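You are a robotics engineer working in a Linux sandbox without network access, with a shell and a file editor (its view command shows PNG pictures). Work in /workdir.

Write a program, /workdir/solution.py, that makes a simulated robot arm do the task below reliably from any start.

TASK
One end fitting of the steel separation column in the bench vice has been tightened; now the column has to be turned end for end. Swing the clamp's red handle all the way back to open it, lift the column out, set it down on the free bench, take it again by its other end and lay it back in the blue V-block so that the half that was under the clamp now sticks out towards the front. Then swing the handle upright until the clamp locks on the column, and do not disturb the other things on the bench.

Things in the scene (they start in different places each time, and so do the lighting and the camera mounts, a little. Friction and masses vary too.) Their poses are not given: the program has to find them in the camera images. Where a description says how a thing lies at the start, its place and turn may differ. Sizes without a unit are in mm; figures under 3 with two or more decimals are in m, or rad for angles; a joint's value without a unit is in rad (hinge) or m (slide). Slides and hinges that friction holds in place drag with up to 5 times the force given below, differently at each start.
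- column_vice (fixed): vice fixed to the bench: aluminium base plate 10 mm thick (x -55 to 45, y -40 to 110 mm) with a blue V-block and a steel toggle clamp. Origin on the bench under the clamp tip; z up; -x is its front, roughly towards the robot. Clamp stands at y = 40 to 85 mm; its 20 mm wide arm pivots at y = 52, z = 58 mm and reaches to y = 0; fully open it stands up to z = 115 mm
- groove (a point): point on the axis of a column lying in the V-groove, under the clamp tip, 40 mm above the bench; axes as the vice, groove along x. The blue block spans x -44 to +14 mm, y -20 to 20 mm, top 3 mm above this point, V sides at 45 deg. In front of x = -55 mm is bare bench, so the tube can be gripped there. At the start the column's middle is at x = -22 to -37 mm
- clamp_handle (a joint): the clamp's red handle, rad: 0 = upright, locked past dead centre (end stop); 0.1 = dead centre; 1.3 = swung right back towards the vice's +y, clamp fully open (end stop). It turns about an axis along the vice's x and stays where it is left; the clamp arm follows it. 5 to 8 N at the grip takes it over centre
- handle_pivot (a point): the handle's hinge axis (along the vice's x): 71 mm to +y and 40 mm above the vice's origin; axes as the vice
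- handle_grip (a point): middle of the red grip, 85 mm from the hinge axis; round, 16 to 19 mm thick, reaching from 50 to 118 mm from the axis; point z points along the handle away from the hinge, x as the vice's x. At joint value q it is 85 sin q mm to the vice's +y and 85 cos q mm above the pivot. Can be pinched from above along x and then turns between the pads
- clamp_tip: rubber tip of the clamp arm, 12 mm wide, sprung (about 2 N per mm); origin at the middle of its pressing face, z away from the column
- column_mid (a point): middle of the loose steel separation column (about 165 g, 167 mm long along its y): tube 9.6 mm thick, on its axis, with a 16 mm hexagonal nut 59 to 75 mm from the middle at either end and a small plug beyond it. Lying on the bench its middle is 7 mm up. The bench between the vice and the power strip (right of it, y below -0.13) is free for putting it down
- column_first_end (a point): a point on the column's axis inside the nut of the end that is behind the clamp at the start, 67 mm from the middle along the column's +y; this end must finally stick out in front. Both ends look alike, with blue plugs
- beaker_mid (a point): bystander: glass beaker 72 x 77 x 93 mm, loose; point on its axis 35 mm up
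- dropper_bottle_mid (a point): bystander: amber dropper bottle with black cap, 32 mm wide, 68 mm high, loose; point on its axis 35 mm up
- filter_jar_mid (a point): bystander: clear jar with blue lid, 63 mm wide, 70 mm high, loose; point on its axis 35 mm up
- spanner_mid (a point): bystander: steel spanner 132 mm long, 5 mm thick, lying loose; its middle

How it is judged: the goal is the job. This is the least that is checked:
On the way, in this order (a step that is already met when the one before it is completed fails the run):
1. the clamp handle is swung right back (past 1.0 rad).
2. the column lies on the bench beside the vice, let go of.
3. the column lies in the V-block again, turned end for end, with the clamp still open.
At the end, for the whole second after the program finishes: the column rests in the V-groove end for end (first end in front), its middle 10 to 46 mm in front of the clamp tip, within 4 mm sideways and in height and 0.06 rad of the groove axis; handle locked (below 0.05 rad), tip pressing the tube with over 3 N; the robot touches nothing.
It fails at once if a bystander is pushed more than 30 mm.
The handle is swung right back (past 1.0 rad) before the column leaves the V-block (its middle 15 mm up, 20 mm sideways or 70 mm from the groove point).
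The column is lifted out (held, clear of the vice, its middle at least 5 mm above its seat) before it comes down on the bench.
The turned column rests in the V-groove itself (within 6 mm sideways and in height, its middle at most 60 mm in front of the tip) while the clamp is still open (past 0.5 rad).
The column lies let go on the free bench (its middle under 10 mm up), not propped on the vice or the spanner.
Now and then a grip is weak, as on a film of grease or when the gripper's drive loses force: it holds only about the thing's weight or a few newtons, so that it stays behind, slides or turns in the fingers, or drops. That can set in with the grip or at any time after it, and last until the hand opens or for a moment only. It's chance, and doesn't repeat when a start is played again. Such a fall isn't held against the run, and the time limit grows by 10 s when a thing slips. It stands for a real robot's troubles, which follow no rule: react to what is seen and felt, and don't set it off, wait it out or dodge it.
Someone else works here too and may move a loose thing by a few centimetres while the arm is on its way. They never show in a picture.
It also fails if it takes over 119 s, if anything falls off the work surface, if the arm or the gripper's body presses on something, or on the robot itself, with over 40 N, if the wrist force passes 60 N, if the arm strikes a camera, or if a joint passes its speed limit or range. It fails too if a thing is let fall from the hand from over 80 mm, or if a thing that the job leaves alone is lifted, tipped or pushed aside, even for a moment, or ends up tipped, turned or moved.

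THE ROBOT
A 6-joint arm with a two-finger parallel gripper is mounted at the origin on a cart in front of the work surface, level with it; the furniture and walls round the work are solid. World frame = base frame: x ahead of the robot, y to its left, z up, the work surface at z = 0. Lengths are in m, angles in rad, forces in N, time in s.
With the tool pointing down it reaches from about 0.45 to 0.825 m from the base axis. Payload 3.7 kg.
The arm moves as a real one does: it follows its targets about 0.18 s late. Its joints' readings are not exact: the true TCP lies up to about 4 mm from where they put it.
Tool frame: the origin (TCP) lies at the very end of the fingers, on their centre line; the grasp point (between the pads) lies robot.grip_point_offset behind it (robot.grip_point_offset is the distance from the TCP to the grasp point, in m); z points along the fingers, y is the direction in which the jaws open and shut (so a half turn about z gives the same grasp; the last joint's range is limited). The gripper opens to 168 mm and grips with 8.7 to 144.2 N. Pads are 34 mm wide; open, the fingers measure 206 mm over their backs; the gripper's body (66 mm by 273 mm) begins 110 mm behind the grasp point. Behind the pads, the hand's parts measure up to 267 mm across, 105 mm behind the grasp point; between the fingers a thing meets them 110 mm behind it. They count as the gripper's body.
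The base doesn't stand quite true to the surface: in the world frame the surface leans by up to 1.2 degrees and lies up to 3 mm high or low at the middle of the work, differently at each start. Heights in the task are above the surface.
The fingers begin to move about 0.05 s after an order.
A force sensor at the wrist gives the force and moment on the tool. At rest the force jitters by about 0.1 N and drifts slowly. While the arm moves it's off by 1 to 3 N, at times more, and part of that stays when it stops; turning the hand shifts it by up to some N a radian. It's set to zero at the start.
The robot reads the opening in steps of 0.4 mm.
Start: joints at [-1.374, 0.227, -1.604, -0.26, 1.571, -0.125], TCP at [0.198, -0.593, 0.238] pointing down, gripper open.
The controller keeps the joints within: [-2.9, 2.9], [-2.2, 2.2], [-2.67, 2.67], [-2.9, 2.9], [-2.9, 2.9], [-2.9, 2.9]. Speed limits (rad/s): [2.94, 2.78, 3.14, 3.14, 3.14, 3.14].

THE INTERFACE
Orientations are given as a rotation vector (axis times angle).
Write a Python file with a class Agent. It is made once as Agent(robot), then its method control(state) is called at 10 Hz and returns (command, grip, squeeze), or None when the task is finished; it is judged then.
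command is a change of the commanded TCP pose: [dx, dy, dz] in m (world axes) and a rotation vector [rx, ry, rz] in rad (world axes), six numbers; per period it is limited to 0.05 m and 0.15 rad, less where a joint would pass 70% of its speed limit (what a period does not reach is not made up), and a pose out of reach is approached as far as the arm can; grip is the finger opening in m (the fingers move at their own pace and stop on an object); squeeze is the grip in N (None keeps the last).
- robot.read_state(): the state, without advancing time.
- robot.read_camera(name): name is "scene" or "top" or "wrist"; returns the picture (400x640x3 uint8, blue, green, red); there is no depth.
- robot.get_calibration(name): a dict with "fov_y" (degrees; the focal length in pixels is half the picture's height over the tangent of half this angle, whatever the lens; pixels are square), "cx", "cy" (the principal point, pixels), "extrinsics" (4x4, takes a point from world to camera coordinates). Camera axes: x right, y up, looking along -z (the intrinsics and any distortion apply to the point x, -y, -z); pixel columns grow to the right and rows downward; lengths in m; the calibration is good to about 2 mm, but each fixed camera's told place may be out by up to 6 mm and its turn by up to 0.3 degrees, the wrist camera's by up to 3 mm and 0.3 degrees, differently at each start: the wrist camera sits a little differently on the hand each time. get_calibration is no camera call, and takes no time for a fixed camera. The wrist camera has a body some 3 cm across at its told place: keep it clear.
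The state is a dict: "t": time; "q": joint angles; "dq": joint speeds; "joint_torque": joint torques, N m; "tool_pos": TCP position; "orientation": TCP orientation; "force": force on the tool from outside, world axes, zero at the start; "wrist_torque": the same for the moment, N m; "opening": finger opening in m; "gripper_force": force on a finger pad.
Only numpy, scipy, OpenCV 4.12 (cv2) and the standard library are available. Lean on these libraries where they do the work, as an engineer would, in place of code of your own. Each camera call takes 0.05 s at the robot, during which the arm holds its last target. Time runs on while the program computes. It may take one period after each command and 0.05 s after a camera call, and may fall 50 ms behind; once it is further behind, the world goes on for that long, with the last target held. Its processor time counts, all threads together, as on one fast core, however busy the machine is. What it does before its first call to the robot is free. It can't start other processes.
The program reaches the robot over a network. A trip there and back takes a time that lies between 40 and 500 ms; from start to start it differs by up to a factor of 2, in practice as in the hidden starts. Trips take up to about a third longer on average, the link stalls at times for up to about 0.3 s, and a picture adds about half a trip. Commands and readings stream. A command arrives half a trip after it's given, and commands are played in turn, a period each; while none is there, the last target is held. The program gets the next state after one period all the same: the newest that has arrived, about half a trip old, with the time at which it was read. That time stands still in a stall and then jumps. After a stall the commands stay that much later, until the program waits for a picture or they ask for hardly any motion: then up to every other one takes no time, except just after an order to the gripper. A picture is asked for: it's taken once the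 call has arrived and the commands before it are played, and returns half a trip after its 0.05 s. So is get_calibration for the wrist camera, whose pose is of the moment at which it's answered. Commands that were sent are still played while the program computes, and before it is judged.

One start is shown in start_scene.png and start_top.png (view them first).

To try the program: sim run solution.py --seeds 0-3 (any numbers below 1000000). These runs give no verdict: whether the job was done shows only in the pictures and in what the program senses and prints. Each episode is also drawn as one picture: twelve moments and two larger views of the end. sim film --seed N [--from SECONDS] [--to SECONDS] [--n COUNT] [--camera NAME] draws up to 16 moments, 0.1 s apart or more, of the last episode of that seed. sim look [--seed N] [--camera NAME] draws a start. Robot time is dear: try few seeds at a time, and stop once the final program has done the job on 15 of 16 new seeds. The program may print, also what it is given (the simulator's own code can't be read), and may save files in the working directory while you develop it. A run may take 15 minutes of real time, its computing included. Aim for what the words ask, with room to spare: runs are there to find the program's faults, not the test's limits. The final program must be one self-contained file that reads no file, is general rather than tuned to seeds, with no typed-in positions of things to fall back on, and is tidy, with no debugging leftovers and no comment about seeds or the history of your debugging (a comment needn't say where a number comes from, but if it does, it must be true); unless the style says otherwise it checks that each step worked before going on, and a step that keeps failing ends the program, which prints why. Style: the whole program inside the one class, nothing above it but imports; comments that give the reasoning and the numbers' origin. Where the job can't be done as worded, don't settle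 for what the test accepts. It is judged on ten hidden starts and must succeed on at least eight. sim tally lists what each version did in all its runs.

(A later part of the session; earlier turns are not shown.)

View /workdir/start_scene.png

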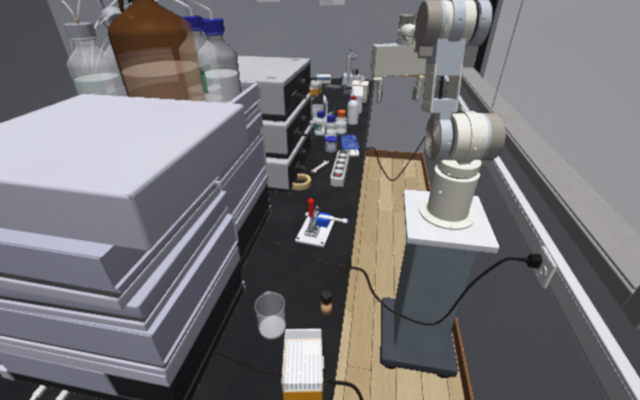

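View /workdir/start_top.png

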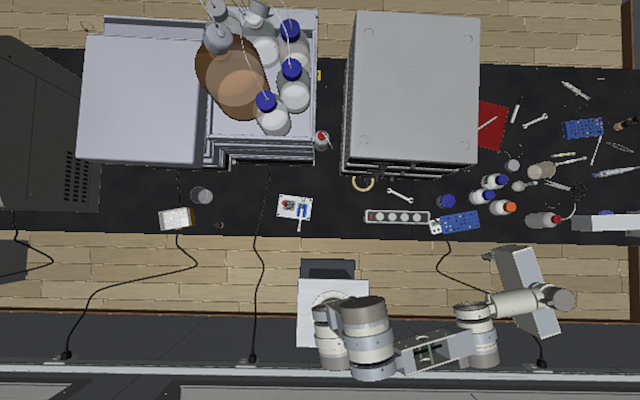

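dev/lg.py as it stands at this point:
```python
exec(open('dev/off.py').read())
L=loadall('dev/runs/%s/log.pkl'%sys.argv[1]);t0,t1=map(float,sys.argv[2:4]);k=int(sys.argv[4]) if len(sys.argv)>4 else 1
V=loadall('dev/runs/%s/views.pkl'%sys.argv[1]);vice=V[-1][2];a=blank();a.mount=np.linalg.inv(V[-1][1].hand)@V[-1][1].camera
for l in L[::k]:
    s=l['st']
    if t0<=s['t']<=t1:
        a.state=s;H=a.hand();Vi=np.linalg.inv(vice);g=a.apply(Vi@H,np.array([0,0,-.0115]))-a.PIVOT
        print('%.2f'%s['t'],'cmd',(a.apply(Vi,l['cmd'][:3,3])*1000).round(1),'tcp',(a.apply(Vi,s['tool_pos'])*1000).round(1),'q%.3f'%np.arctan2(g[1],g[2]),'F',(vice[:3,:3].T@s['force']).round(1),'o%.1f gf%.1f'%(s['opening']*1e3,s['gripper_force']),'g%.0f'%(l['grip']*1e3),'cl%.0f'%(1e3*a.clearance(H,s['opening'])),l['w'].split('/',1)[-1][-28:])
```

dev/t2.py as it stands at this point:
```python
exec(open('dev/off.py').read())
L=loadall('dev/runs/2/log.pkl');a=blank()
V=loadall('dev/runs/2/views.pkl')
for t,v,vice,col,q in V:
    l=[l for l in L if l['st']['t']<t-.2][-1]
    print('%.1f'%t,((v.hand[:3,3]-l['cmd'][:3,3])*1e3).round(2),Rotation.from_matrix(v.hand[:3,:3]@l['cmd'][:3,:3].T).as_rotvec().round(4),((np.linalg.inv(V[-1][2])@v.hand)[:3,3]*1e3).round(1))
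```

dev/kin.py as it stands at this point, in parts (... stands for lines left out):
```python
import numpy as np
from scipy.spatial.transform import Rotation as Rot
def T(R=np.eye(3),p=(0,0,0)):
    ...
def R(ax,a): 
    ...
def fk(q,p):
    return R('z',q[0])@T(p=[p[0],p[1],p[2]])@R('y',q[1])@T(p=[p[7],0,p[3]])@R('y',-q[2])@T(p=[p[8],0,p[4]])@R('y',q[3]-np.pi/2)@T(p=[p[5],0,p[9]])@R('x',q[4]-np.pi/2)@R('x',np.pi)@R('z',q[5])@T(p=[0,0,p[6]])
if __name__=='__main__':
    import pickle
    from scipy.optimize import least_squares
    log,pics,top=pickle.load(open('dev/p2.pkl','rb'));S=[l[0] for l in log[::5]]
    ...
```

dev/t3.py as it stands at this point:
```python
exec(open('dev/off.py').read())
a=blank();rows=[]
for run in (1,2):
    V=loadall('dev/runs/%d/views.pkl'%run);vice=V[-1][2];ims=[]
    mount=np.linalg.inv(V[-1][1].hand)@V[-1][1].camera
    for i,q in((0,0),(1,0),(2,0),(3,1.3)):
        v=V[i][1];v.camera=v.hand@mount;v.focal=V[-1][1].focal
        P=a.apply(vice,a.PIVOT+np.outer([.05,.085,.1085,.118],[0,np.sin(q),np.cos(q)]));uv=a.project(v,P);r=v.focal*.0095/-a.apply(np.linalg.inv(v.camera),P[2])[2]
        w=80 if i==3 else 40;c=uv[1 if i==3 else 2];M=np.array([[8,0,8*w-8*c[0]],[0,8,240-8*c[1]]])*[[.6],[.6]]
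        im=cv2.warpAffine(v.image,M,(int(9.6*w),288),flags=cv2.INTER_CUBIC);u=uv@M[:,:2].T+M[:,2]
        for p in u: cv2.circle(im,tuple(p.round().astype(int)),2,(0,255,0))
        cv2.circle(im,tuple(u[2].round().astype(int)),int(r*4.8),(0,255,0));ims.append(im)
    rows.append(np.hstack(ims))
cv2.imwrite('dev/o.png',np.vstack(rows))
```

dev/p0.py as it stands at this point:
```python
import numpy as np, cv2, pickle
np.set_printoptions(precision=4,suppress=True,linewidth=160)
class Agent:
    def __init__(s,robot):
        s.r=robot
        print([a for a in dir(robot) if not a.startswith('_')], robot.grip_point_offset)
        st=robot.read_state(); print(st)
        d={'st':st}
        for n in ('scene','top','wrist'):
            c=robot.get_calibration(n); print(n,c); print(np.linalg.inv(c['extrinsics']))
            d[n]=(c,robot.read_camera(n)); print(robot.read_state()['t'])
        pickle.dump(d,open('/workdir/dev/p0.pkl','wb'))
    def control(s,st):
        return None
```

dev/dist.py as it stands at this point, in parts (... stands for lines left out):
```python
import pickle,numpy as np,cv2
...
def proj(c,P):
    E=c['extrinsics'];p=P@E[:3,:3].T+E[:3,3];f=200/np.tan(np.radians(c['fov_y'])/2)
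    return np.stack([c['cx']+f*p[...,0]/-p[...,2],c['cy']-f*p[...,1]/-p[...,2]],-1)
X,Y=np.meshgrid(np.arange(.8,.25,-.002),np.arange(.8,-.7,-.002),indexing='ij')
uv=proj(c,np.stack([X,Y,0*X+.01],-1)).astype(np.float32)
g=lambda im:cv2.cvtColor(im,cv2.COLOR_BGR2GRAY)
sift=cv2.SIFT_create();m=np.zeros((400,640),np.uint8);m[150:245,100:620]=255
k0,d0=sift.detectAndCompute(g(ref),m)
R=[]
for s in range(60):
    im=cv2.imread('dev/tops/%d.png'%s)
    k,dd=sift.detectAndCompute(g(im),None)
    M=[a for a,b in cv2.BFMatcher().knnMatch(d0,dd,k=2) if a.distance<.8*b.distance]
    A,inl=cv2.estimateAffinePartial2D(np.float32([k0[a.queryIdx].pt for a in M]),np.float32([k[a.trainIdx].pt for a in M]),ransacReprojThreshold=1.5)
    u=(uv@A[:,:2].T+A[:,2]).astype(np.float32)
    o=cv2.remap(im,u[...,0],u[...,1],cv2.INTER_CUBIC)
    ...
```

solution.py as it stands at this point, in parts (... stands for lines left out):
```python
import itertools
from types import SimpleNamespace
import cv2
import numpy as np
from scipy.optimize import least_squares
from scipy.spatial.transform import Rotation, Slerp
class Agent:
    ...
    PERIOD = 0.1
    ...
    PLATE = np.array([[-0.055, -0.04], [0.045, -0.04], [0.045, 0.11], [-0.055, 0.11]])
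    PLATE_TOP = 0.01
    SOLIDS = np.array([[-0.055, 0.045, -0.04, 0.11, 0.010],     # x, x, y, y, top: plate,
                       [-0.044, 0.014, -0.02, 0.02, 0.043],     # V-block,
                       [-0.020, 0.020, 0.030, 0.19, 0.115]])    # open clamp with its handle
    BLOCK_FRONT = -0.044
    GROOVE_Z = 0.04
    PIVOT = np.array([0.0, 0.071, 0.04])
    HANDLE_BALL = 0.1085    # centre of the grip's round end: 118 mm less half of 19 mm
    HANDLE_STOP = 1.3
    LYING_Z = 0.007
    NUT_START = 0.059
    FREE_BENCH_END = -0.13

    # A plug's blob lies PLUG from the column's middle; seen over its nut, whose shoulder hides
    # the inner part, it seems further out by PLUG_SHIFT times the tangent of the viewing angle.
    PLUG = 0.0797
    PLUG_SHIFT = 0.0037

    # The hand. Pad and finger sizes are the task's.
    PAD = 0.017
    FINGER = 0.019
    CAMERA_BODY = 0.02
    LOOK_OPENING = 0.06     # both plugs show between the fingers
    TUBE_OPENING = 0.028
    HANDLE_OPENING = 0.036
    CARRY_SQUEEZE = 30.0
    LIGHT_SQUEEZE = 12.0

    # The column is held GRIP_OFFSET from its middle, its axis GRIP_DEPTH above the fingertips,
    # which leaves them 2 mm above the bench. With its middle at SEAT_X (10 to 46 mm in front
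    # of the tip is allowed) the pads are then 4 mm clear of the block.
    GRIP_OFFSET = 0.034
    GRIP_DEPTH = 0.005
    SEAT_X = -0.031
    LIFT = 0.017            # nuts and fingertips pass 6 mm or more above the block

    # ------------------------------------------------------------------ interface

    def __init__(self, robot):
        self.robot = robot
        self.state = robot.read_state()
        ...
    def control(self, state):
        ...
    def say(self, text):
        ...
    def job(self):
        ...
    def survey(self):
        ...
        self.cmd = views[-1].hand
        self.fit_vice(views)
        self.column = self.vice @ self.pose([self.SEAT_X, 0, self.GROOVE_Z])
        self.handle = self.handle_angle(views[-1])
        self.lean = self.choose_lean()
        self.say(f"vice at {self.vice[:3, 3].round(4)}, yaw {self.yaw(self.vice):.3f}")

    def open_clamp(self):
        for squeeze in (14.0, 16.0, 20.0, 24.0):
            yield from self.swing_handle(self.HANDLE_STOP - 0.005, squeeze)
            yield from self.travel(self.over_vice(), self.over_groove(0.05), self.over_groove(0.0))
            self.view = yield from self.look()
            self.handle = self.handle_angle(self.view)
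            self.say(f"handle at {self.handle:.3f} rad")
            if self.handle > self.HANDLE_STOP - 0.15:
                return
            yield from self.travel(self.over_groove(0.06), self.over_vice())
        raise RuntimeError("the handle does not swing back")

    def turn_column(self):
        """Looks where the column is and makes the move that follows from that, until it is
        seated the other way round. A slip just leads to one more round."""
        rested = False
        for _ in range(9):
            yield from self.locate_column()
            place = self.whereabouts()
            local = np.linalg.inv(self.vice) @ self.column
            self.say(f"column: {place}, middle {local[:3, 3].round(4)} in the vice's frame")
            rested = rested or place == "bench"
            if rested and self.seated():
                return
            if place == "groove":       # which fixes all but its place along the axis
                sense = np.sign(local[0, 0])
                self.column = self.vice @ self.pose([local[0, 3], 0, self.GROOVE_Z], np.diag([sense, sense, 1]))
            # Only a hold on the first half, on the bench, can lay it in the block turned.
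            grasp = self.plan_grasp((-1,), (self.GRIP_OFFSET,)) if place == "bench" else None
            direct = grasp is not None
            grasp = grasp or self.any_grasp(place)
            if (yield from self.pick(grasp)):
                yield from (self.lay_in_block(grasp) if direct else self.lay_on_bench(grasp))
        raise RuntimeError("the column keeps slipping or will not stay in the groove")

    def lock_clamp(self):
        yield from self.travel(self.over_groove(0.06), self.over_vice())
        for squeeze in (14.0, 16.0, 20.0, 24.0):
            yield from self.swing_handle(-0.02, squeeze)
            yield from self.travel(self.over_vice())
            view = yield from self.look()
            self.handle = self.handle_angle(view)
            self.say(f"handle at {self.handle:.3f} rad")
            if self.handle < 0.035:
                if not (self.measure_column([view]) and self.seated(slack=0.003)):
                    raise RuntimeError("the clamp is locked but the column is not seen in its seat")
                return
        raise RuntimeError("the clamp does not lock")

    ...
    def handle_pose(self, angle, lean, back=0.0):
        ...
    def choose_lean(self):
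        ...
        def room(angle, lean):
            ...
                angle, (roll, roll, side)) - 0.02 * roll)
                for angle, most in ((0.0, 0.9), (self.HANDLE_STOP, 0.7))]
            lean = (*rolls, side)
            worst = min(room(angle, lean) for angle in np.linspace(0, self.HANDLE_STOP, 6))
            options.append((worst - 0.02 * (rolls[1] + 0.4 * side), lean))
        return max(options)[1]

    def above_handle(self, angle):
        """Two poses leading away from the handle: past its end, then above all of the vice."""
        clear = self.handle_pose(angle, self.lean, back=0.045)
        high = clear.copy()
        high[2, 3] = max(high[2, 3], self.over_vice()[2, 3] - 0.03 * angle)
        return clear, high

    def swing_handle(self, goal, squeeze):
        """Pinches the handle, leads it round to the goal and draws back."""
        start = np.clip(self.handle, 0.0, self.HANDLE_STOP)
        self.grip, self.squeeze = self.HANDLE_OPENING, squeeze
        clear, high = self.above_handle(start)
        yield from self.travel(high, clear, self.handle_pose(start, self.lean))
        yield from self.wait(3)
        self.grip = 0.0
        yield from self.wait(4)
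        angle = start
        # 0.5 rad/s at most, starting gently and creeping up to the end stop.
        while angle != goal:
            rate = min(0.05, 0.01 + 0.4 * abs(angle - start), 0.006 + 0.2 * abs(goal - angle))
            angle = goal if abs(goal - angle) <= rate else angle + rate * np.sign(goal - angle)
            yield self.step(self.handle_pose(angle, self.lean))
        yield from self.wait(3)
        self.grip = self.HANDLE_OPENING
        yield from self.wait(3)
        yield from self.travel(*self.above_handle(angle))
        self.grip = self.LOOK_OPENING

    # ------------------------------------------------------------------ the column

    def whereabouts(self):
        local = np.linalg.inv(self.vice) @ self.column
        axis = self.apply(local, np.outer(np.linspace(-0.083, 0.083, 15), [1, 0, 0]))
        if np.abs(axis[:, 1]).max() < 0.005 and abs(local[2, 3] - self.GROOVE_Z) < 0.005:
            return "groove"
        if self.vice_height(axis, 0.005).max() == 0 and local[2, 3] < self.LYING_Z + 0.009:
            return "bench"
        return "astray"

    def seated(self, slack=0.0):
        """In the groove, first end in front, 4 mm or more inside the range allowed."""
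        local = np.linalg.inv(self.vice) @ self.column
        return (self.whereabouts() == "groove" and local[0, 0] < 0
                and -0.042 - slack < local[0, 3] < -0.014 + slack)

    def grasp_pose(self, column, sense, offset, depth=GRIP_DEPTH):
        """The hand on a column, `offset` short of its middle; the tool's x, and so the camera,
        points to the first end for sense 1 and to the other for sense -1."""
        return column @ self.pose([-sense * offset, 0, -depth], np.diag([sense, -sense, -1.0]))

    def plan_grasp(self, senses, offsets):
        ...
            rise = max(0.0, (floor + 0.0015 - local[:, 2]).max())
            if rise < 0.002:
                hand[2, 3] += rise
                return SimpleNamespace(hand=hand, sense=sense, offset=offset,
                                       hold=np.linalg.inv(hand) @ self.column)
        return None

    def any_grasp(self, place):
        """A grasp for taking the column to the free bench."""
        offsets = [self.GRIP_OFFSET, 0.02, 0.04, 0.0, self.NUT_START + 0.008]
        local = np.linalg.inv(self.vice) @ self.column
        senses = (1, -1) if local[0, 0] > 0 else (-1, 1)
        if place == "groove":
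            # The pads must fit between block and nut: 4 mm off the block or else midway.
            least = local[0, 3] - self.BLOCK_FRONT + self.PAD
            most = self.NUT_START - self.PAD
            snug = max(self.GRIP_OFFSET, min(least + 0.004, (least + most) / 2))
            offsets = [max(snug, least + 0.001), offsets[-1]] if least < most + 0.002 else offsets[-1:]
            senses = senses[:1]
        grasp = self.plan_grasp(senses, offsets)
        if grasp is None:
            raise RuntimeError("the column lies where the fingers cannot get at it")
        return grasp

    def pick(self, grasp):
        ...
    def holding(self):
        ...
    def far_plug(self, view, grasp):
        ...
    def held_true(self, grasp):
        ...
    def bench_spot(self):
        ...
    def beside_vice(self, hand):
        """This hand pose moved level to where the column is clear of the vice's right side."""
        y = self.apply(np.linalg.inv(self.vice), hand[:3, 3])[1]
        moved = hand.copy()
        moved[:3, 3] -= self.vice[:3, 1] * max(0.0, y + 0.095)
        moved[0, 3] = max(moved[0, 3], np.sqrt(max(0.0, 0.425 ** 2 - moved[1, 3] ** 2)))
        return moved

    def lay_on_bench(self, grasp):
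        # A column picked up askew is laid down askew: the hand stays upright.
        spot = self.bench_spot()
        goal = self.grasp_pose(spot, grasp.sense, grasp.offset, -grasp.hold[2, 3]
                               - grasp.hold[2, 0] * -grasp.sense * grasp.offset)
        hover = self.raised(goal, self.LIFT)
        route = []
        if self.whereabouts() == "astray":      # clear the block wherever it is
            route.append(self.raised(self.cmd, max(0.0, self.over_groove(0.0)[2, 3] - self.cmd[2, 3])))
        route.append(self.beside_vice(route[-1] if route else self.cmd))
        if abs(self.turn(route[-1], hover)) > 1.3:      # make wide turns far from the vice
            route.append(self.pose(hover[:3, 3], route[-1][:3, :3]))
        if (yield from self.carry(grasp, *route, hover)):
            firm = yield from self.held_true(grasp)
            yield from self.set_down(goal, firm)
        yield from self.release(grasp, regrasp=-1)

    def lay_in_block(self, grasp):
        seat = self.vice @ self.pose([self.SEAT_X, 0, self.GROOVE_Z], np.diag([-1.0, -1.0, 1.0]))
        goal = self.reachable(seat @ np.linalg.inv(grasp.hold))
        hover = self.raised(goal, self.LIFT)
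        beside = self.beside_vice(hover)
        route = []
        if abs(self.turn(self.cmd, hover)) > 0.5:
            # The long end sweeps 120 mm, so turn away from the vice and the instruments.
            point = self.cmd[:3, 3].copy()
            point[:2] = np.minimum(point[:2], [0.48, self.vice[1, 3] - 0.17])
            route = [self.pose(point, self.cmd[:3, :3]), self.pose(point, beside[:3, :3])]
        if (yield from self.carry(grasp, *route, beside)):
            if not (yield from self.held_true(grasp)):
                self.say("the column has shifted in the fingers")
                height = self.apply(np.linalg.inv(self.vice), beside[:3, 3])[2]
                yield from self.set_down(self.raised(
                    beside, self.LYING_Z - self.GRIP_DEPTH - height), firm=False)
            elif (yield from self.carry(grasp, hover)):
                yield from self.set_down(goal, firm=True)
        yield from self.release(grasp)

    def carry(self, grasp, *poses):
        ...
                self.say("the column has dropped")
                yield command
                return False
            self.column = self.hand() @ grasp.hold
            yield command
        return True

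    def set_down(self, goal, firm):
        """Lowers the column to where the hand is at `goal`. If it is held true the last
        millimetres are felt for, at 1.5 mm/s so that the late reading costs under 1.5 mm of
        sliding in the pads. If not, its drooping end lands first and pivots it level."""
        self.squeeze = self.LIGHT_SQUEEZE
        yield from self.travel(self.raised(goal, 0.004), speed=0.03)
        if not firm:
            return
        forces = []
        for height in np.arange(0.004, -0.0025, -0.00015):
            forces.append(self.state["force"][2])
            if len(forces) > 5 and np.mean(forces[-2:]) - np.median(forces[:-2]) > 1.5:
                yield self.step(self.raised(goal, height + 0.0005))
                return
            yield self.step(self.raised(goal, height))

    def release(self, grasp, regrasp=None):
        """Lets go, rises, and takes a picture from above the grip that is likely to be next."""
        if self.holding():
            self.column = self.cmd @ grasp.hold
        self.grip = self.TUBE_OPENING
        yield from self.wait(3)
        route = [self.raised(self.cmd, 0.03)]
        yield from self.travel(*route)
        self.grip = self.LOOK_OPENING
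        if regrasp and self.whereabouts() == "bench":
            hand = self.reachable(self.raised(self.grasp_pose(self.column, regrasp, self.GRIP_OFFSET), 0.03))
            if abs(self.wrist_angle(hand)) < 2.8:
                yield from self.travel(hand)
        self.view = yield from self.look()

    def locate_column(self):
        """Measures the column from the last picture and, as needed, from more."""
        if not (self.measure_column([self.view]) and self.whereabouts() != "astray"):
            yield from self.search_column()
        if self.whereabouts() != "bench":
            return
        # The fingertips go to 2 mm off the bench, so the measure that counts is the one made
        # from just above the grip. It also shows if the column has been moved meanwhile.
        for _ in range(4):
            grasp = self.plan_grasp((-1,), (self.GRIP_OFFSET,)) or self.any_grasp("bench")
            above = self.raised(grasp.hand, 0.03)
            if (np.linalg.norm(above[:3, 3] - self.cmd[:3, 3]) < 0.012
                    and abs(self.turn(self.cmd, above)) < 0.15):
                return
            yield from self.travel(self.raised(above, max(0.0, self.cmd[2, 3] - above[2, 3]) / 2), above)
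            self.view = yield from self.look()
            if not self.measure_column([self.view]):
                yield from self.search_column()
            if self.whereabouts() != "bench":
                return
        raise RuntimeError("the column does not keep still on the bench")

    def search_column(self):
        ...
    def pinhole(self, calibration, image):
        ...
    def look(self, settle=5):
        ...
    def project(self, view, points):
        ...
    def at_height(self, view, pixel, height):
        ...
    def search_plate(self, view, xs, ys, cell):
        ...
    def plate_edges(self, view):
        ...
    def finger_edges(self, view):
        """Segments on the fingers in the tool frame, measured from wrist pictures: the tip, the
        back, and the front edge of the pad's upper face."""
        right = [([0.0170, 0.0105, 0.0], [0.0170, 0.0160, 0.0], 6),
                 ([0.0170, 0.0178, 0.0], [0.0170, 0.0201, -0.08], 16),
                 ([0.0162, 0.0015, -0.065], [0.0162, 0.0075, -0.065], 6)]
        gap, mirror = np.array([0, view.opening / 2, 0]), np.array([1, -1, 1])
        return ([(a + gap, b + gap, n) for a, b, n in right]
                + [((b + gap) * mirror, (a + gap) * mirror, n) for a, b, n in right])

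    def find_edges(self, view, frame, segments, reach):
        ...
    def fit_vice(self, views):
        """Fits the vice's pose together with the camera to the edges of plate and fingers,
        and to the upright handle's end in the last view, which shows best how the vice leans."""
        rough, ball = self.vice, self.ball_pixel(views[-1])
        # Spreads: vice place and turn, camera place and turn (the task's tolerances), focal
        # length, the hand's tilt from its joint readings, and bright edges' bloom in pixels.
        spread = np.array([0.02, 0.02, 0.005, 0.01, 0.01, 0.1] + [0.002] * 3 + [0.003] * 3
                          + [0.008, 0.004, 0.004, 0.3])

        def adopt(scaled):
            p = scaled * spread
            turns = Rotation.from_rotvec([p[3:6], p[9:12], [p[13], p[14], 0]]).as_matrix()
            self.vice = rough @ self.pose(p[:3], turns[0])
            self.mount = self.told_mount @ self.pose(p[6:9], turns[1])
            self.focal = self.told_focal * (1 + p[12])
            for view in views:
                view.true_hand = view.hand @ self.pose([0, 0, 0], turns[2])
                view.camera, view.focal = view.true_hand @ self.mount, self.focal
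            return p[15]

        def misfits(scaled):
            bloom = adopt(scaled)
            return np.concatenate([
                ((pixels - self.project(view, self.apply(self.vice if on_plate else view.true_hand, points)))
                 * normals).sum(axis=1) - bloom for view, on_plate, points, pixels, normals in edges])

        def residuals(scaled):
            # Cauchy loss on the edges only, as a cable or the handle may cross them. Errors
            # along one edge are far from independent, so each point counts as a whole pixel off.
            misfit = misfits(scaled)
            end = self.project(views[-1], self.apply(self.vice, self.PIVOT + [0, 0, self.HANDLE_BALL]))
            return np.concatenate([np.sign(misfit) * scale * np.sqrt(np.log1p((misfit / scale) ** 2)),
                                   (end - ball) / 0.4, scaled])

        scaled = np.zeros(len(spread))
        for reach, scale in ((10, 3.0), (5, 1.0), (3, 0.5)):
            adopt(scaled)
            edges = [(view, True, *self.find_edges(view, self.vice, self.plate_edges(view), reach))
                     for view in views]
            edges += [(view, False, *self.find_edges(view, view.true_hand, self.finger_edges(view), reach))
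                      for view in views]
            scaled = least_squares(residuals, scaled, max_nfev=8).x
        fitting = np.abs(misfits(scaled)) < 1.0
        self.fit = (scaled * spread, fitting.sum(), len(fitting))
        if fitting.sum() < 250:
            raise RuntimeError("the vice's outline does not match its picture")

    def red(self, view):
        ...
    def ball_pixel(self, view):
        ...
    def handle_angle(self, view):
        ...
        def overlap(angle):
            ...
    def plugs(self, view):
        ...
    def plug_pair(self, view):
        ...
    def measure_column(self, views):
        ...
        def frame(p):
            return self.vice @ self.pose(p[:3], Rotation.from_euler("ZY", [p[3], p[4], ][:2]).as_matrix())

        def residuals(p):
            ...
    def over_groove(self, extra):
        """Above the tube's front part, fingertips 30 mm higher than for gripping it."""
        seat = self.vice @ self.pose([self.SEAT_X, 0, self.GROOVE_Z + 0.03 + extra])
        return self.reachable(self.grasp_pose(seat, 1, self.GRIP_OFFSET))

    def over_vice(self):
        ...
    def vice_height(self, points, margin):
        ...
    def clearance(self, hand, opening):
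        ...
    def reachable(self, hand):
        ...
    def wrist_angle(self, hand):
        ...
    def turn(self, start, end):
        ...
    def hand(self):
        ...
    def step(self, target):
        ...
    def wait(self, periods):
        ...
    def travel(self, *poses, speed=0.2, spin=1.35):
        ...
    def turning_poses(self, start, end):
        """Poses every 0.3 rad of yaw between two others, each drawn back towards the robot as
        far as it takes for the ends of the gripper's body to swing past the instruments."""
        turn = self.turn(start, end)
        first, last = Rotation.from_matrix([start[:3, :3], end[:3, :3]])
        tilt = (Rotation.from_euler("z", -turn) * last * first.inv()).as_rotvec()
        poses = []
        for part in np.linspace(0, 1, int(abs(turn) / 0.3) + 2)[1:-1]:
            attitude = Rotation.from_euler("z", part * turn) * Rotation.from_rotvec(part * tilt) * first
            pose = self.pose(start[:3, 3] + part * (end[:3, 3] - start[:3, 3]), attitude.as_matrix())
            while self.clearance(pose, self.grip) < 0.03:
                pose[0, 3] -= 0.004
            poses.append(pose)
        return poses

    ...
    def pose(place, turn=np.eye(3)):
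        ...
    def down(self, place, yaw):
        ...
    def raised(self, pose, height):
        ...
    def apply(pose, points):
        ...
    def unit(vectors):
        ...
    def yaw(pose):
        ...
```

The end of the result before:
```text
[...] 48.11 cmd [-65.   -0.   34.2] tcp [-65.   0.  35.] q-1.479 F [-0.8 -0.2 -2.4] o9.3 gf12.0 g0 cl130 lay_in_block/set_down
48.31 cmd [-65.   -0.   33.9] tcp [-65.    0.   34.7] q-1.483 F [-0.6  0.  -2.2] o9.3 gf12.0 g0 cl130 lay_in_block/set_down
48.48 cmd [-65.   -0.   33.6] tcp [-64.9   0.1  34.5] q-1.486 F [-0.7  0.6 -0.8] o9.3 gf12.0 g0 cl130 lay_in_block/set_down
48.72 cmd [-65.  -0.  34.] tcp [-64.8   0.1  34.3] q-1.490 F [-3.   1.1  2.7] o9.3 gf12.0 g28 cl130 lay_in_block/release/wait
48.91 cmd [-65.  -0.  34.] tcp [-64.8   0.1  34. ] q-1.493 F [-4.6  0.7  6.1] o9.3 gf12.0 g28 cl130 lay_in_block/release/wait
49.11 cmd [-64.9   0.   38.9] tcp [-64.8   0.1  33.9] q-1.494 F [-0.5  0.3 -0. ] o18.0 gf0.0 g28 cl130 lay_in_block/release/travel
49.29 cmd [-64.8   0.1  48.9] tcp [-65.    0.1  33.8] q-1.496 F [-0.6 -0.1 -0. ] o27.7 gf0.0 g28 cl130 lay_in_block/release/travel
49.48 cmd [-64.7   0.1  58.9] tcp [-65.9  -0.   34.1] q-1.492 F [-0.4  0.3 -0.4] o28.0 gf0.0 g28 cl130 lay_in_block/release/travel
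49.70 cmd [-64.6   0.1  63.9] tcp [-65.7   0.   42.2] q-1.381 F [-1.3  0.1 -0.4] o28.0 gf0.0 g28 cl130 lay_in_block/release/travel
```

```bash
cd /workdir; cat > dev/t4.py <<'E'
exec(open('dev/off.py').read())
a=blank()
log,pics,top=pickle.load(open('dev/p2.pkl','rb'));S=[[]]
for tag,im,c,st in pics:
    v=a.pinhole(c,im);a.state=st;M0=np.linalg.inv(a.hand())@v.camera;f0=v.focal;v.opening=st['opening']
    if tag in'0dfg':S[0].append(v)
for r in(3,4,5):
    V=loadall('dev/runs/%d/views.pkl'%r);S.append([v[1] for v in V if v[1].opening>.05][1:5]+[v[1] for v in V if v[1].opening<.02][2:4])
# geometry: tip x, a0, a1, pad x, pad z, bloom
g0=np.array([.017,.0178,.0201,.0162,-.065,0]);gs=np.array([.0002,.002,.002,.002,.005,.3])
def segs(g,o):
    right=[([g[0],.0105,0],[g[0],.016,0],6),([g[0],g[1],0],[g[0],g[2],-.08],16),([g[3],.0015,g[4]],[g[3],.0075,g[4]],6)]
    gap,m=np.array([0,o/2,0]),np.array([1,-1,1])
    return [(p+gap,q+gap,n) for p,q,n in right]+[((q+gap)*m,(p+gap)*m,n) for p,q,n in right]
def setv(x):
    for i,vs in enumerate(S):
        p=x[6+6*i:12+6*i]*([.002]*3+[.003]*3)
        for v in vs: v.camera=M0@a.pose(p[:3],Rotation.from_rotvec(p[3:]).as_matrix());v.focal=f0*1.011
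    return g0+gs*x[:6]
x=np.zeros(6+6*len(S))
for reach,sc in((8,2),(4,1),(3,.4),(3,.4)):
    g=setv(x);E=[]
    for vs in S:
        for v in vs:
            for k,s in enumerate(segs(g,v.opening)):
                P,px,n=a.find_edges(v,np.eye(4),[s],reach)
                E.append((v,k,np.linalg.norm(P-s[0],axis=1)/np.linalg.norm(s[1]-s[0]),px,n))
    def res(x):
        g=setv(x);R=[]
        for v,k,t,px,n in E:
            s=segs(g,v.opening)[k];R.append(((px-a.project(v,s[0]+np.outer(t,s[1]-s[0])))*n).sum(1)-g[5])
        r=np.concatenate(R);return np.r_[np.sign(r)*sc*np.sqrt(np.log1p((r/sc)**2))*2,x]
    x=least_squares(res,x,max_nfev=10).x
print(setv(x).round(5).tolist());print(x[6:].reshape(-1,6)*([2]*3+[3]*3))
E
python3 dev/t4.py
```

```text
[0.01695, 0.01769, 0.02021, 0.01601, -0.06416, 0.22606]
[[ 0.6295 -0.7852  3.3143 -3.7695 -0.482   0.6279]
 [-0.9307  2.0477  3.2811  0.8817  0.4409  2.9167]
 [ 1.4088  0.9714  2.4083  3.1175 -1.4052 -1.9443]
 [-0.988   0.3173  1.2447  0.6963 -3.0652 -1.1875]]
```

```bash
cd /workdir; python3 - <<'E'
exec(open('dev/ed.py').read());e=Ed()
e.between("        right = [([0.0170","        gap, mirror","""        right = [([0.017, 0.0105, 0.0], [0.017, 0.0160, 0.0], 6),
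                 ([0.017, 0.0177, 0.0], [0.017, 0.0202, -0.08], 16),
                 ([0.016, 0.0015, -0.0642], [0.016, 0.0075, -0.0642], 6)]
""")
e.save()
E
cat > dev/t5.py <<'E'
exec(open('dev/off.py').read())
src=open('solution.py').read()
touch={3:(32.48,),4:(39.49,)}
for name,rep in [('base',[]),('df.003',[("[0.008, 0.004, 0.004, 0.3]","[0.003, 0.004, 0.004, 0.3]")]),('df0',[("[0.008, 0.004, 0.004, 0.3]","[0.00001, 0.004, 0.004, 0.3]")]),
   ('df0 sepbloom',[("[0.008, 0.004, 0.004, 0.3]","[0.00001, 0.004, 0.004, 0.6]"),("- bloom for view","- (bloom if on_plate else .23) for view")]),('df sepbloom',[("[0.008, 0.004, 0.004, 0.3]","[0.01, 0.004, 0.004, 0.6]"),("- bloom for view","- (bloom if on_plate else .23) for view")])]:
    s=src
    for x,y in rep: assert x in s; s=s.replace(x,y)
    G={};exec(s,G);print(name)
    for r in (3,4,5):
        a=G['Agent'].__new__(G['Agent']);views,a.vice,a.told_mount,a.told_focal=pickle.load(open('dev/runs/%d/fit.pkl'%r,'rb'))
        V=loadall('dev/runs/%d/views.pkl'%r);L=loadall('dev/runs/%d/log.pkl'%r)
        a.fit_vice(views);Vi=np.linalg.inv(a.vice);zs=[]
        for t,v,_,col,q in V[3:]:
            if v.opening>.05:
                v.camera=v.hand@a.mount;v.focal=a.focal;a.column=col
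                if a.measure_column([v]): zs.append((Vi@a.column)[2,3]*1e3)
        tz=[a.apply(Vi,min(L,key=lambda l:abs(l['st']['t']-t))['st']['tool_pos'])[2]*1e3 for t in touch.get(r,())]
        print(' ',r,(a.fit[0][3:5]*1e3).round(1),(a.fit[0][6:15]*1e3).round(1),a.fit[0][15].round(2),'vz %.1f'%(a.vice[2,3]*1e3),'col',np.round(zs,1),'tip',np.round(tz,1),a.fit[1:])
E
python3 dev/t5.py
```

```text
base
  3 [11.6  5.3] [-0.5  1.7  3.3  2.4  1.4 -0.  11.  -1.7  4.3] 0.08 vz -2.8 col [39.1  6.6 39.9 38.4] tip [1.9] (np.int64(393), 415)
  4 [ 2.7 21. ] [ 1.9  0.6  1.7  3.6  0.3 -3.9  9.4 -2.8  5.3] -0.3 vz -3.0 col [38.7  5.7 39.4 37.3] tip [1.6] (np.int64(382), 396)
  5 [  3.6 -13.7] [-0.5 -0.2  1.4  2.2 -1.3 -2.7 12.2 -3.6  5.1] -0.14 vz -5.8 col [38.8  6.2 39.5 37.7] tip [] (np.int64(408), 415)
df.003
  3 [11.8  5.6] [-0.2  1.9  2.1  2.3  2.7 -0.9  1.9 -0.4  2.5] 0.28 vz -2.8 col [39.9  7.6 40.7 40. ] tip [2.] (np.int64(384), 410)
  4 [ 2.7 20.6] [ 1.9  0.6  0.8  3.6  0.3 -3.9  3.9 -3.1  4.7] -0.31 vz -2.1 col [38.3  5.3 39.  37.4] tip [0.8] (np.int64(385), 396)
  5 [  3.5 -13.9] [-0.5 -0.2  0.1  2.  -1.3 -2.8  4.8 -4.2  3.9] -0.16 vz -4.6 col [38.2  5.6 38.8 37.7] tip [] (np.int64(410), 417)
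df0
  3 [11.8  5.7] [-0.2  2.   1.8  2.2  2.9 -1.1  0.  -0.2  2.1] 0.31 vz -2.8 col [40.1  7.7 40.8 40.2] tip [1.9] (np.int64(386), 407)
  4 [ 2.8 20.2] [ 1.9  0.6  0.1  3.6  0.4 -4.   0.  -3.2  4.3] -0.31 vz -1.6 col [38.   5.  38.7 37.5] tip [0.2] (np.int64(383), 397)
  5 [  3.5 -14. ] [-0.5 -0.2 -0.8  2.  -1.3 -2.8  0.  -4.5  3. ] -0.18 vz -3.9 col [37.8  5.1 38.4 37.7] tip [] (np.int64(410), 418)
df0 sepbloom
  3 [11.7  6.4] [-0.1  2.   1.7  2.1  3.  -1.2  0.  -0.   1.7] 0.52 vz -3.9 col [41.1  8.8 41.8 41.3] tip [3.] (np.int64(387), 404)
  4 [ 2.8 20. ] [ 1.8  0.9  0.7  3.9  0.5 -4.   0.  -3.   4. ] -0.42 vz -0.7 col [37.6  4.6 38.3 37.1] tip [-0.6] (np.int64(385), 392)
  5 [  3.8 -14.2] [-0.5  0.1 -0.3  2.3 -1.2 -2.9  0.  -4.2  3. ] -0.25 vz -3.2 col [37.5  4.9 38.1 37.4] tip [] (np.int64(410), 415)
df sepbloom
  3 [11.3  6.3] [-0.3  1.9  3.1  2.4  2.2 -0.6  8.2 -0.9  3.2] 0.37 vz -4.1 col [40.6  8.3 41.4 40.2] tip [3.1] (np.int64(383), 412)
  4 [ 2.7 20.9] [ 1.8  0.9  2.3  3.9  0.3 -4.   8.7 -2.6  4.9] -0.36 vz -2.2 col [38.5  5.5 39.2 37.2] tip [0.8] (np.int64(384), 392)
  5 [  3.6 -13.7] [-0.6  0.1  1.9  2.4 -1.3 -2.7 12.8 -3.5  5.1] -0.16 vz -5.5 col [38.8  6.2 39.5 37.7] tip [] (np.int64(408), 414)
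```

```bash
cd /workdir; python3 dev/lg.py 5 22.6 25.3 | cut -c1-130; python3 - <<'E'
exec(open('/workdir/dev/off.py').read())
V=loadall('dev/runs/5/views.pkl')
cv2.imwrite('dev/o.png',np.hstack([cv2.resize(V[i][1].image[45:320,310:400],None,fx=3.4,fy=3.4,interpolation=cv2.INTER_CUBIC) for i in (3,4,5,6,8)]))
E
```

View /workdir/dev/o.png

```text
22.62 cmd [-70.   0.  35.] tcp [-70.1  -0.   40.7] q-1.400 F [-0.5 -0.2 -0.6] o28.0 gf0.0 g28 cl130 pick/wait
22.72 cmd [-70.   0.  35.] tcp [-70.1  -0.   38.6] q-1.429 F [-0.3 -0.1  0. ] o28.0 gf0.0 g28 cl130 pick/wait
22.82 cmd [-70.   0.  35.] tcp [-70.1   0.   36.8] q-1.454 F [-0.8 -0.1 -0.4] o28.0 gf0.0 g0 cl130 pick/look/look/wait
22.91 cmd [-70.   0.  35.] tcp [-70.1   0.   35.9] q-1.467 F [-0.4  0.2 -0.4] o28.0 gf0.0 g0 cl130 pick/look/look/wait
23.02 cmd [-70.   0.  35.] tcp [-70.    0.   35.4] q-1.474 F [-0.2 -0.1 -0.4] o28.0 gf0.0 g0 cl130 pick/look/look/wait
23.12 cmd [-70.   0.  35.] tcp [-69.9   0.1  35.3] q-1.475 F [-0.2 -0.1 -0.2] o28.0 gf0.0 g0 cl130 pick/look/look/wait
23.23 cmd [-70.   0.  35.] tcp [-69.8   0.1  35.3] q-1.475 F [-0.   0.  -0.2] o19.4 gf0.0 g0 cl130 pick/look/look/wait
23.32 cmd [-70.    0.   35.5] tcp [-69.8   0.2  35.3] q-1.475 F [ 0.4  0.2 -0.1] o9.0 gf30.0 g0 cl130 pick/travel
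23.85 cmd [-70.    0.   36.9] tcp [-69.9   0.2  35.1] q-1.478 F [0.2 0.8 0.3] o9.0 gf24.0 g0 cl130 pick/travel
23.95 cmd [-69.9   0.   39.2] tcp [-69.9   0.2  35.1] q-1.478 F [0.1 0.9 0.5] o9.0 gf24.0 g0 cl130 pick/travel
24.04 cmd [-69.9   0.   42.1] tcp [-69.9   0.2  35.1] q-1.478 F [0.2 0.9 0.4] o9.0 gf24.0 g0 cl130 pick/travel
24.15 cmd [-69.9   0.   44.9] tcp [-70.    0.1  35.1] q-1.478 F [ 1.4  1.3 -0. ] o9.0 gf24.0 g0 cl130 pick/travel
24.23 cmd [-69.8   0.   47.7] tcp [-70.6   0.1  35.2] q-1.477 F [ 0.4  2.  -0.9] o9.0 gf24.0 g0 cl130 pick/travel
24.35 cmd [-69.8   0.1  50.1] tcp [-71.3  -0.   36.6] q-1.458 F [ 0.1  1.4 -2.1] o9.0 gf24.0 g0 cl130 pick/travel
24.43 cmd [-69.8   0.1  51.5] tcp [-71.4  -0.   38.3] q-1.433 F [-1.2  0.8 -1.8] o9.0 gf24.0 g0 cl130 pick/travel
24.54 cmd [-69.8   0.1  52. ] tcp [-70.6   0.   42. ] q-1.382 F [-0.6  0.1 -2.3] o9.0 gf30.0 g0 cl130 pick/travel
24.65 cmd [-69.8   0.1  52. ] tcp [-70.    0.1  45.5] q-1.336 F [ 0.  -0.2 -2.4] o9.0 gf30.0 g0 cl130 ick/held_true/look/look/wait
24.74 cmd [-69.8   0.1  52. ] tcp [-69.8   0.1  48. ] q-1.302 F [-0.7 -0.6 -2.3] o9.0 gf30.0 g0 cl130 ick/held_true/look/look/wait
24.85 cmd [-69.7  -1.5  52. ] tcp [-69.6   0.1  50.3] q-1.272 F [-0.6  0.  -2.7] o9.0 gf30.0 g0 cl130 lay_on_bench/carry
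```

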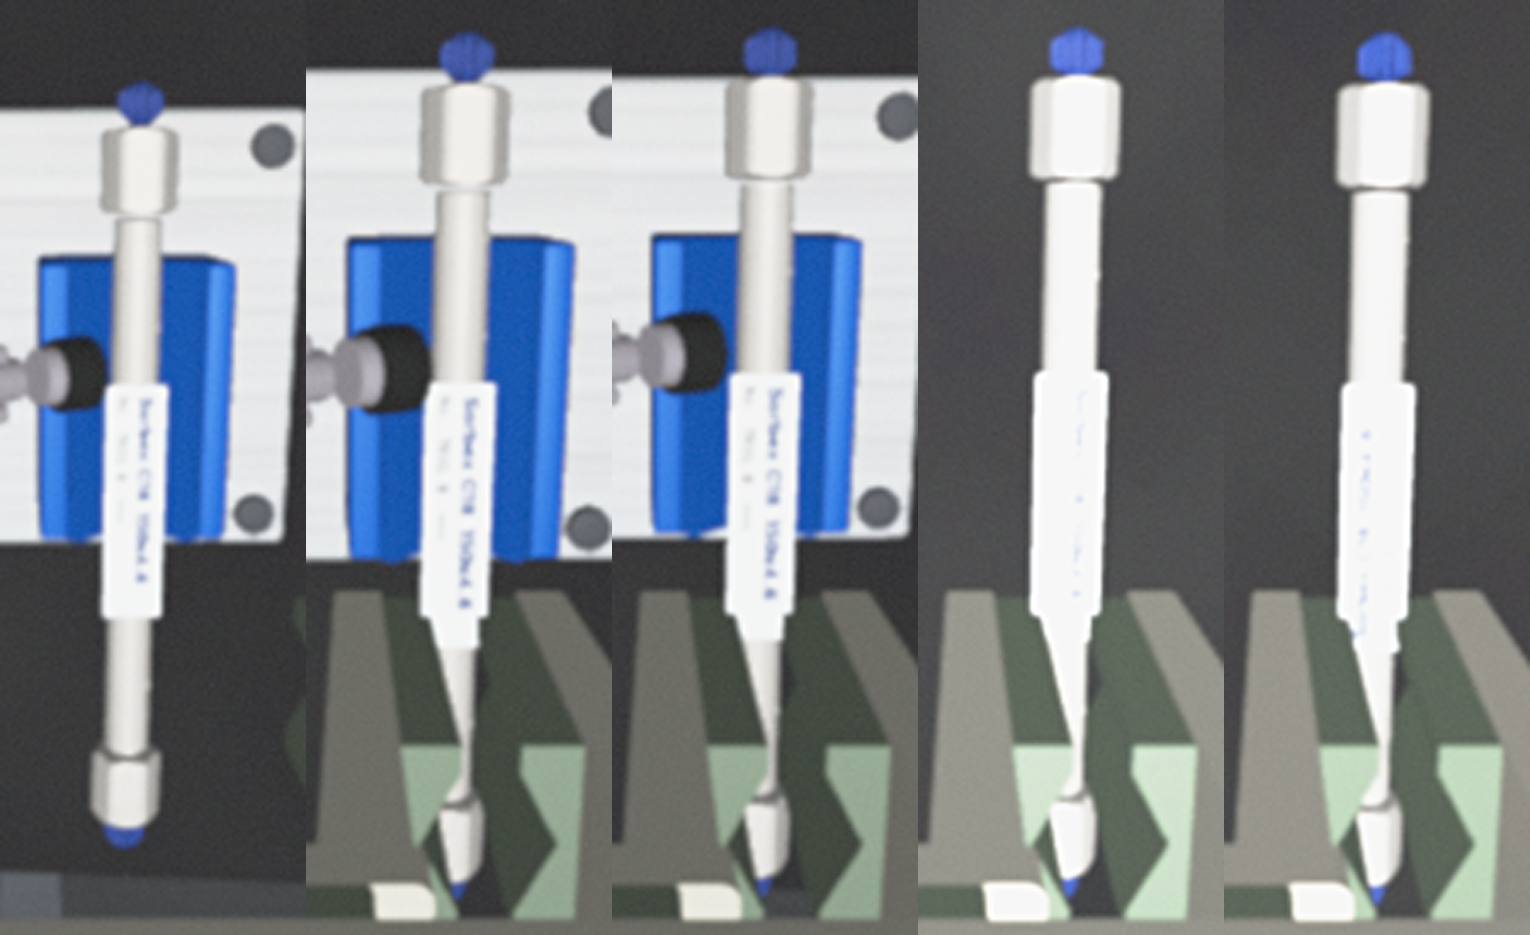

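```bash
cd /workdir; python3 - <<'E'
exec(open('dev/ed.py').read());e=Ed()
e.r("PLUG = 0.0797\n","PLUG = 0.0799\n")
e.r("    LIGHT_SQUEEZE = 12.0\n","    LIGHT_SQUEEZE = 9.0\n")
e.between("    # The column is held GRIP_OFFSET","    SEAT_X","""    # The column is held GRIP_OFFSET from its middle and GRIP_DEPTH above the TCP. The fingertips
    # were found to meet the bench with the TCP 1.5 mm up, so that leaves them 2.5 mm. With the
    # middle at SEAT_X (10 to 46 mm in front of the tip is allowed) the pads clear the block by 4 mm.
    GRIP_OFFSET = 0.034
    GRIP_DEPTH = 0.003
""")
e.r("LIFT = 0.017            # nuts and fingertips pass 6 mm or more above the block","LIFT = 0.017            # the nuts pass 6 mm above the block")
e.between("    def open_clamp(self):","    def turn_column","""    def open_clamp(self):
        for attempt in range(4):
            yield from self.swing_handle(self.HANDLE_STOP + 0.015, attempt)
            yield from self.travel(self.over_vice(), self.over_groove(0.05), self.over_groove(0.0))
            self.view = yield from self.look()
            self.handle = self.handle_angle(self.view)
            self.say(f"handle at {self.handle:.3f} rad")
            if self.handle > self.HANDLE_STOP - 0.08:
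                return
            yield from self.travel(self.over_groove(0.06), self.over_vice())
        raise RuntimeError("the handle does not swing back")

""")
e.r("""        for squeeze in (14.0, 16.0, 20.0, 24.0):
            yield from self.swing_handle(-0.02, squeeze)""","""        for attempt in range(4):
            yield from self.swing_handle(-0.03, attempt)""")
e.between("    def above_handle(","    # ------------------------------------------------------------------ the column",'''    def above_handle(self, angle):
        """Two poses leading away from the handle: off its end, then above all of the vice."""
        clear = self.handle_pose(angle, self.lean, back=0.045)
        return clear, self.raised(clear, max(0.0, self.over_vice()[2, 3] + 0.01 - clear[2, 3]))

    def swing_handle(self, goal, attempt):
        """Pinches the handle by its round end, leads it to the goal and draws back.

        The pads' V-grooves catch on that end wherever the handle is pinched, so it is the point
        about which the handle turns in them. Along the swing the arm gives about 1 mm for 3 N,
        so goals lie a little beyond the end stops. Each new attempt grips and pushes harder.
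        """
        angle = start = np.clip(self.handle, 0.0, self.HANDLE_STOP)
        goal += 0.01 * attempt * np.sign(goal)
        self.grip, self.squeeze = self.HANDLE_OPENING, 14.0 + 2.0 * attempt
        clear, high = self.above_handle(start)
        yield from self.travel(high, clear, self.handle_pose(start, self.lean))
        yield from self.wait(3)
        self.grip = 0.0
        yield from self.wait(4)
        while angle != goal:
            if self.state["opening"] < 0.008 or np.linalg.norm(self.state["force"]) > 40:
                self.say("the handle has slipped out or jams")
                break
            # 0.5 rad/s at most, starting gently and creeping up to the end stop.
            rate = min(0.05, 0.01 + 0.4 * abs(angle - start), 0.006 + 0.2 * abs(goal - angle))
            angle = goal if abs(goal - angle) <= rate else angle + rate * np.sign(goal - angle)
            yield self.step(self.handle_pose(angle, self.lean))
        else:
            yield from self.wait(4)
        self.grip = self.HANDLE_OPENING
        yield from self.wait(3)
        yield from self.travel(*self.above_handle(angle))
        self.grip = self.LOOK_OPENING

''')
e.between("    def grasp_pose(","    def any_grasp",'''    def grasp_pose(self, column, sense, offset):
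        """The hand on a column, `offset` short of its middle; the tool's x, and so the camera,
        points to the first end for sense 1 and to the other for sense -1."""
        return self.reachable(column @ self.pose([-sense * offset, 0, -self.GRIP_DEPTH],
                                                 np.diag([sense, -sense, -1.0])))

    def plan_grasp(self, senses, offsets):
        """The first of these grasps that the wrist can turn to and the fingers have room for."""
        to_vice = np.linalg.inv(self.vice)
        # A column on the bench is itself the best measure of the bench's height there.
        bench = (to_vice @ self.column)[2, 3] - self.LYING_Z if self.whereabouts() == "bench" else 0.0
        width = self.TUBE_OPENING / 2 + self.FINGER
        fingertips = np.array(list(itertools.product(
            np.linspace(-self.PAD, self.PAD, 5), np.linspace(-width, width, 9), [0.0])))
        for offset, sense in itertools.product(offsets, senses):
            hand = self.grasp_pose(self.column, sense, offset)
            tips = self.apply(to_vice @ hand, fingertips)
            floor = self.vice_height(tips, 0.0005)
            rise = max(0.0, (np.where(floor > 0, floor, bench) + 0.003 - tips[:, 2]).max())
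            if (rise < 0.0015 and abs(self.wrist_angle(hand)) < 2.8
                    and self.clearance(hand, self.TUBE_OPENING) > 0.012):
                hand = self.raised(hand, rise)
                return SimpleNamespace(hand=hand, sense=sense, hold=np.linalg.inv(hand) @ self.column)
        return None

''')
e.between("    def lay_on_bench","        hover = self.raised(goal, self.LIFT)\n        route = []\n        if self.where","""    def lay_on_bench(self, grasp):
        goal = self.bench_spot() @ np.linalg.inv(grasp.hold)
""")
e.between("    def set_down(","    def locate_column",'''    def set_down(self, goal, firm):
        """Lowers the column to where the hand is at `goal`. If it is held true the last
        millimetres are felt for, at 1.5 mm/s so that a late reading costs under 1.5 mm of
        sliding in the pads. If not, its drooping end lands first and pivots it level."""
        self.squeeze = self.LIGHT_SQUEEZE
        for command in self.travel(self.raised(goal, 0.004), speed=0.03):
            yield command
            if not self.holding():
                return
        forces = []
        for height in np.arange(0.004, -0.0025, -0.00015):
            if not (firm and self.holding()):
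                return
            # The sensor's offset drifts, so a touch is a rise above the last two seconds' level.
            forces.append(self.state["force"][2])
            if len(forces) > 5 and np.mean(forces[-2:]) - np.median(forces[-22:-2]) > 1.5:
                yield self.step(self.raised(goal, min(height + 0.0015, self.state["tool_pos"][2] - goal[2, 3])))
                return
            yield self.step(self.raised(goal, height))

    def release(self, grasp, regrasp=False):
        """Lets go, rises, and takes a picture; with `regrasp`, from above the other half."""
        if self.holding():
            self.column = self.cmd @ grasp.hold
        self.grip = max(self.state["opening"], 0.01) + 0.009
        yield from self.wait(3)
        local = self.apply(np.linalg.inv(self.vice), self.cmd[None, :3, 3])
        by_vice = self.vice_height(local, 0.035)[0] > 0
        yield from self.travel(self.raised(self.cmd, max(0.03, by_vice * (0.065 - local[0, 2]))))
        self.grip = self.LOOK_OPENING
        if regrasp and self.whereabouts() == "bench":
            yield from self.travel(self.raised(self.grasp_pose(self.column, -1, self.GRIP_OFFSET), 0.03))
        self.view = yield from self.look()

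''')
e.r("""            yield from self.set_down(goal, firm)
        yield from self.release(grasp, regrasp=-1)""","""            yield from self.set_down(goal, firm)
        yield from self.release(grasp, regrasp=self.holding())""")
e.r("""            elif (yield from self.carry(grasp, hover)):
""","""            elif (yield from self.carry(grasp, hover)):
                yield from self.wait(3)     # for news of a drop, before the fingers go down on it
""")
e.r("        return self.reachable(self.grasp_pose(seat, 1, self.GRIP_OFFSET))","        return self.grasp_pose(seat, 1, self.GRIP_OFFSET)")
e.r("self.clearance(pose, self.grip) < 0.03:","self.clearance(pose, self.grip) < 0.04:")
e.r("# The fingertips go to 2 mm off the bench","# The fingertips go very near the bench")
e.r("Rotation.from_euler(\"ZY\", [p[3], p[4], ][:2])","Rotation.from_euler(\"ZY\", p[3:])")
e.r("+ [0.008, 0.004, 0.004, 0.3]","+ [0.01, 0.004, 0.004, 0.3]")
e.save()
E
cat > dev/t6.py <<'E'
exec(open('dev/off.py').read())
d=pickle.load(open('dev/p0.pkl','rb'));c,ref=d['top'];a=blank();ims=[];R=[]
for s in range(60):
    v=a.pinhole(c,cv2.imread('dev/tops/%d.png'%s));a.vice=a.search_plate(v,(.33,.66),(-.13,.55),.004);R.append((a.vice[1,3],s,v,a.vice))
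for y,s,v,vice in sorted(R,key=lambda r:-r[0]):
    uv=a.project(v,a.apply(vice,np.c_[a.PLATE,[.01]*4]));tip=a.project(v,a.apply(vice,np.array([[.037,.193,.06],[-.037,.193,.06],[-.037,.159,.06],[.037,.159,.06]])))
    o=uv.mean(0).astype(int)-[85,28];im=cv2.resize(cv2.convertScaleAbs(v.image[o[1]:o[1]+56,o[0]:o[0]+112],alpha=1.4),None,fx=2.2,fy=2.2,interpolation=cv2.INTER_CUBIC)
    cv2.polylines(im,[((p-o+.5)*2.2).astype(np.int32) for p in(uv,tip)],True,(0,255,0));cv2.putText(im,str(s),(2,14),0,.5,(0,255,255));ims.append(im)
cv2.imwrite('dev/o.png',np.vstack([np.hstack(ims[i:i+6]) for i in range(0,60,6)]))
E
python3 dev/t6.py
```

View /workdir/dev/o.png

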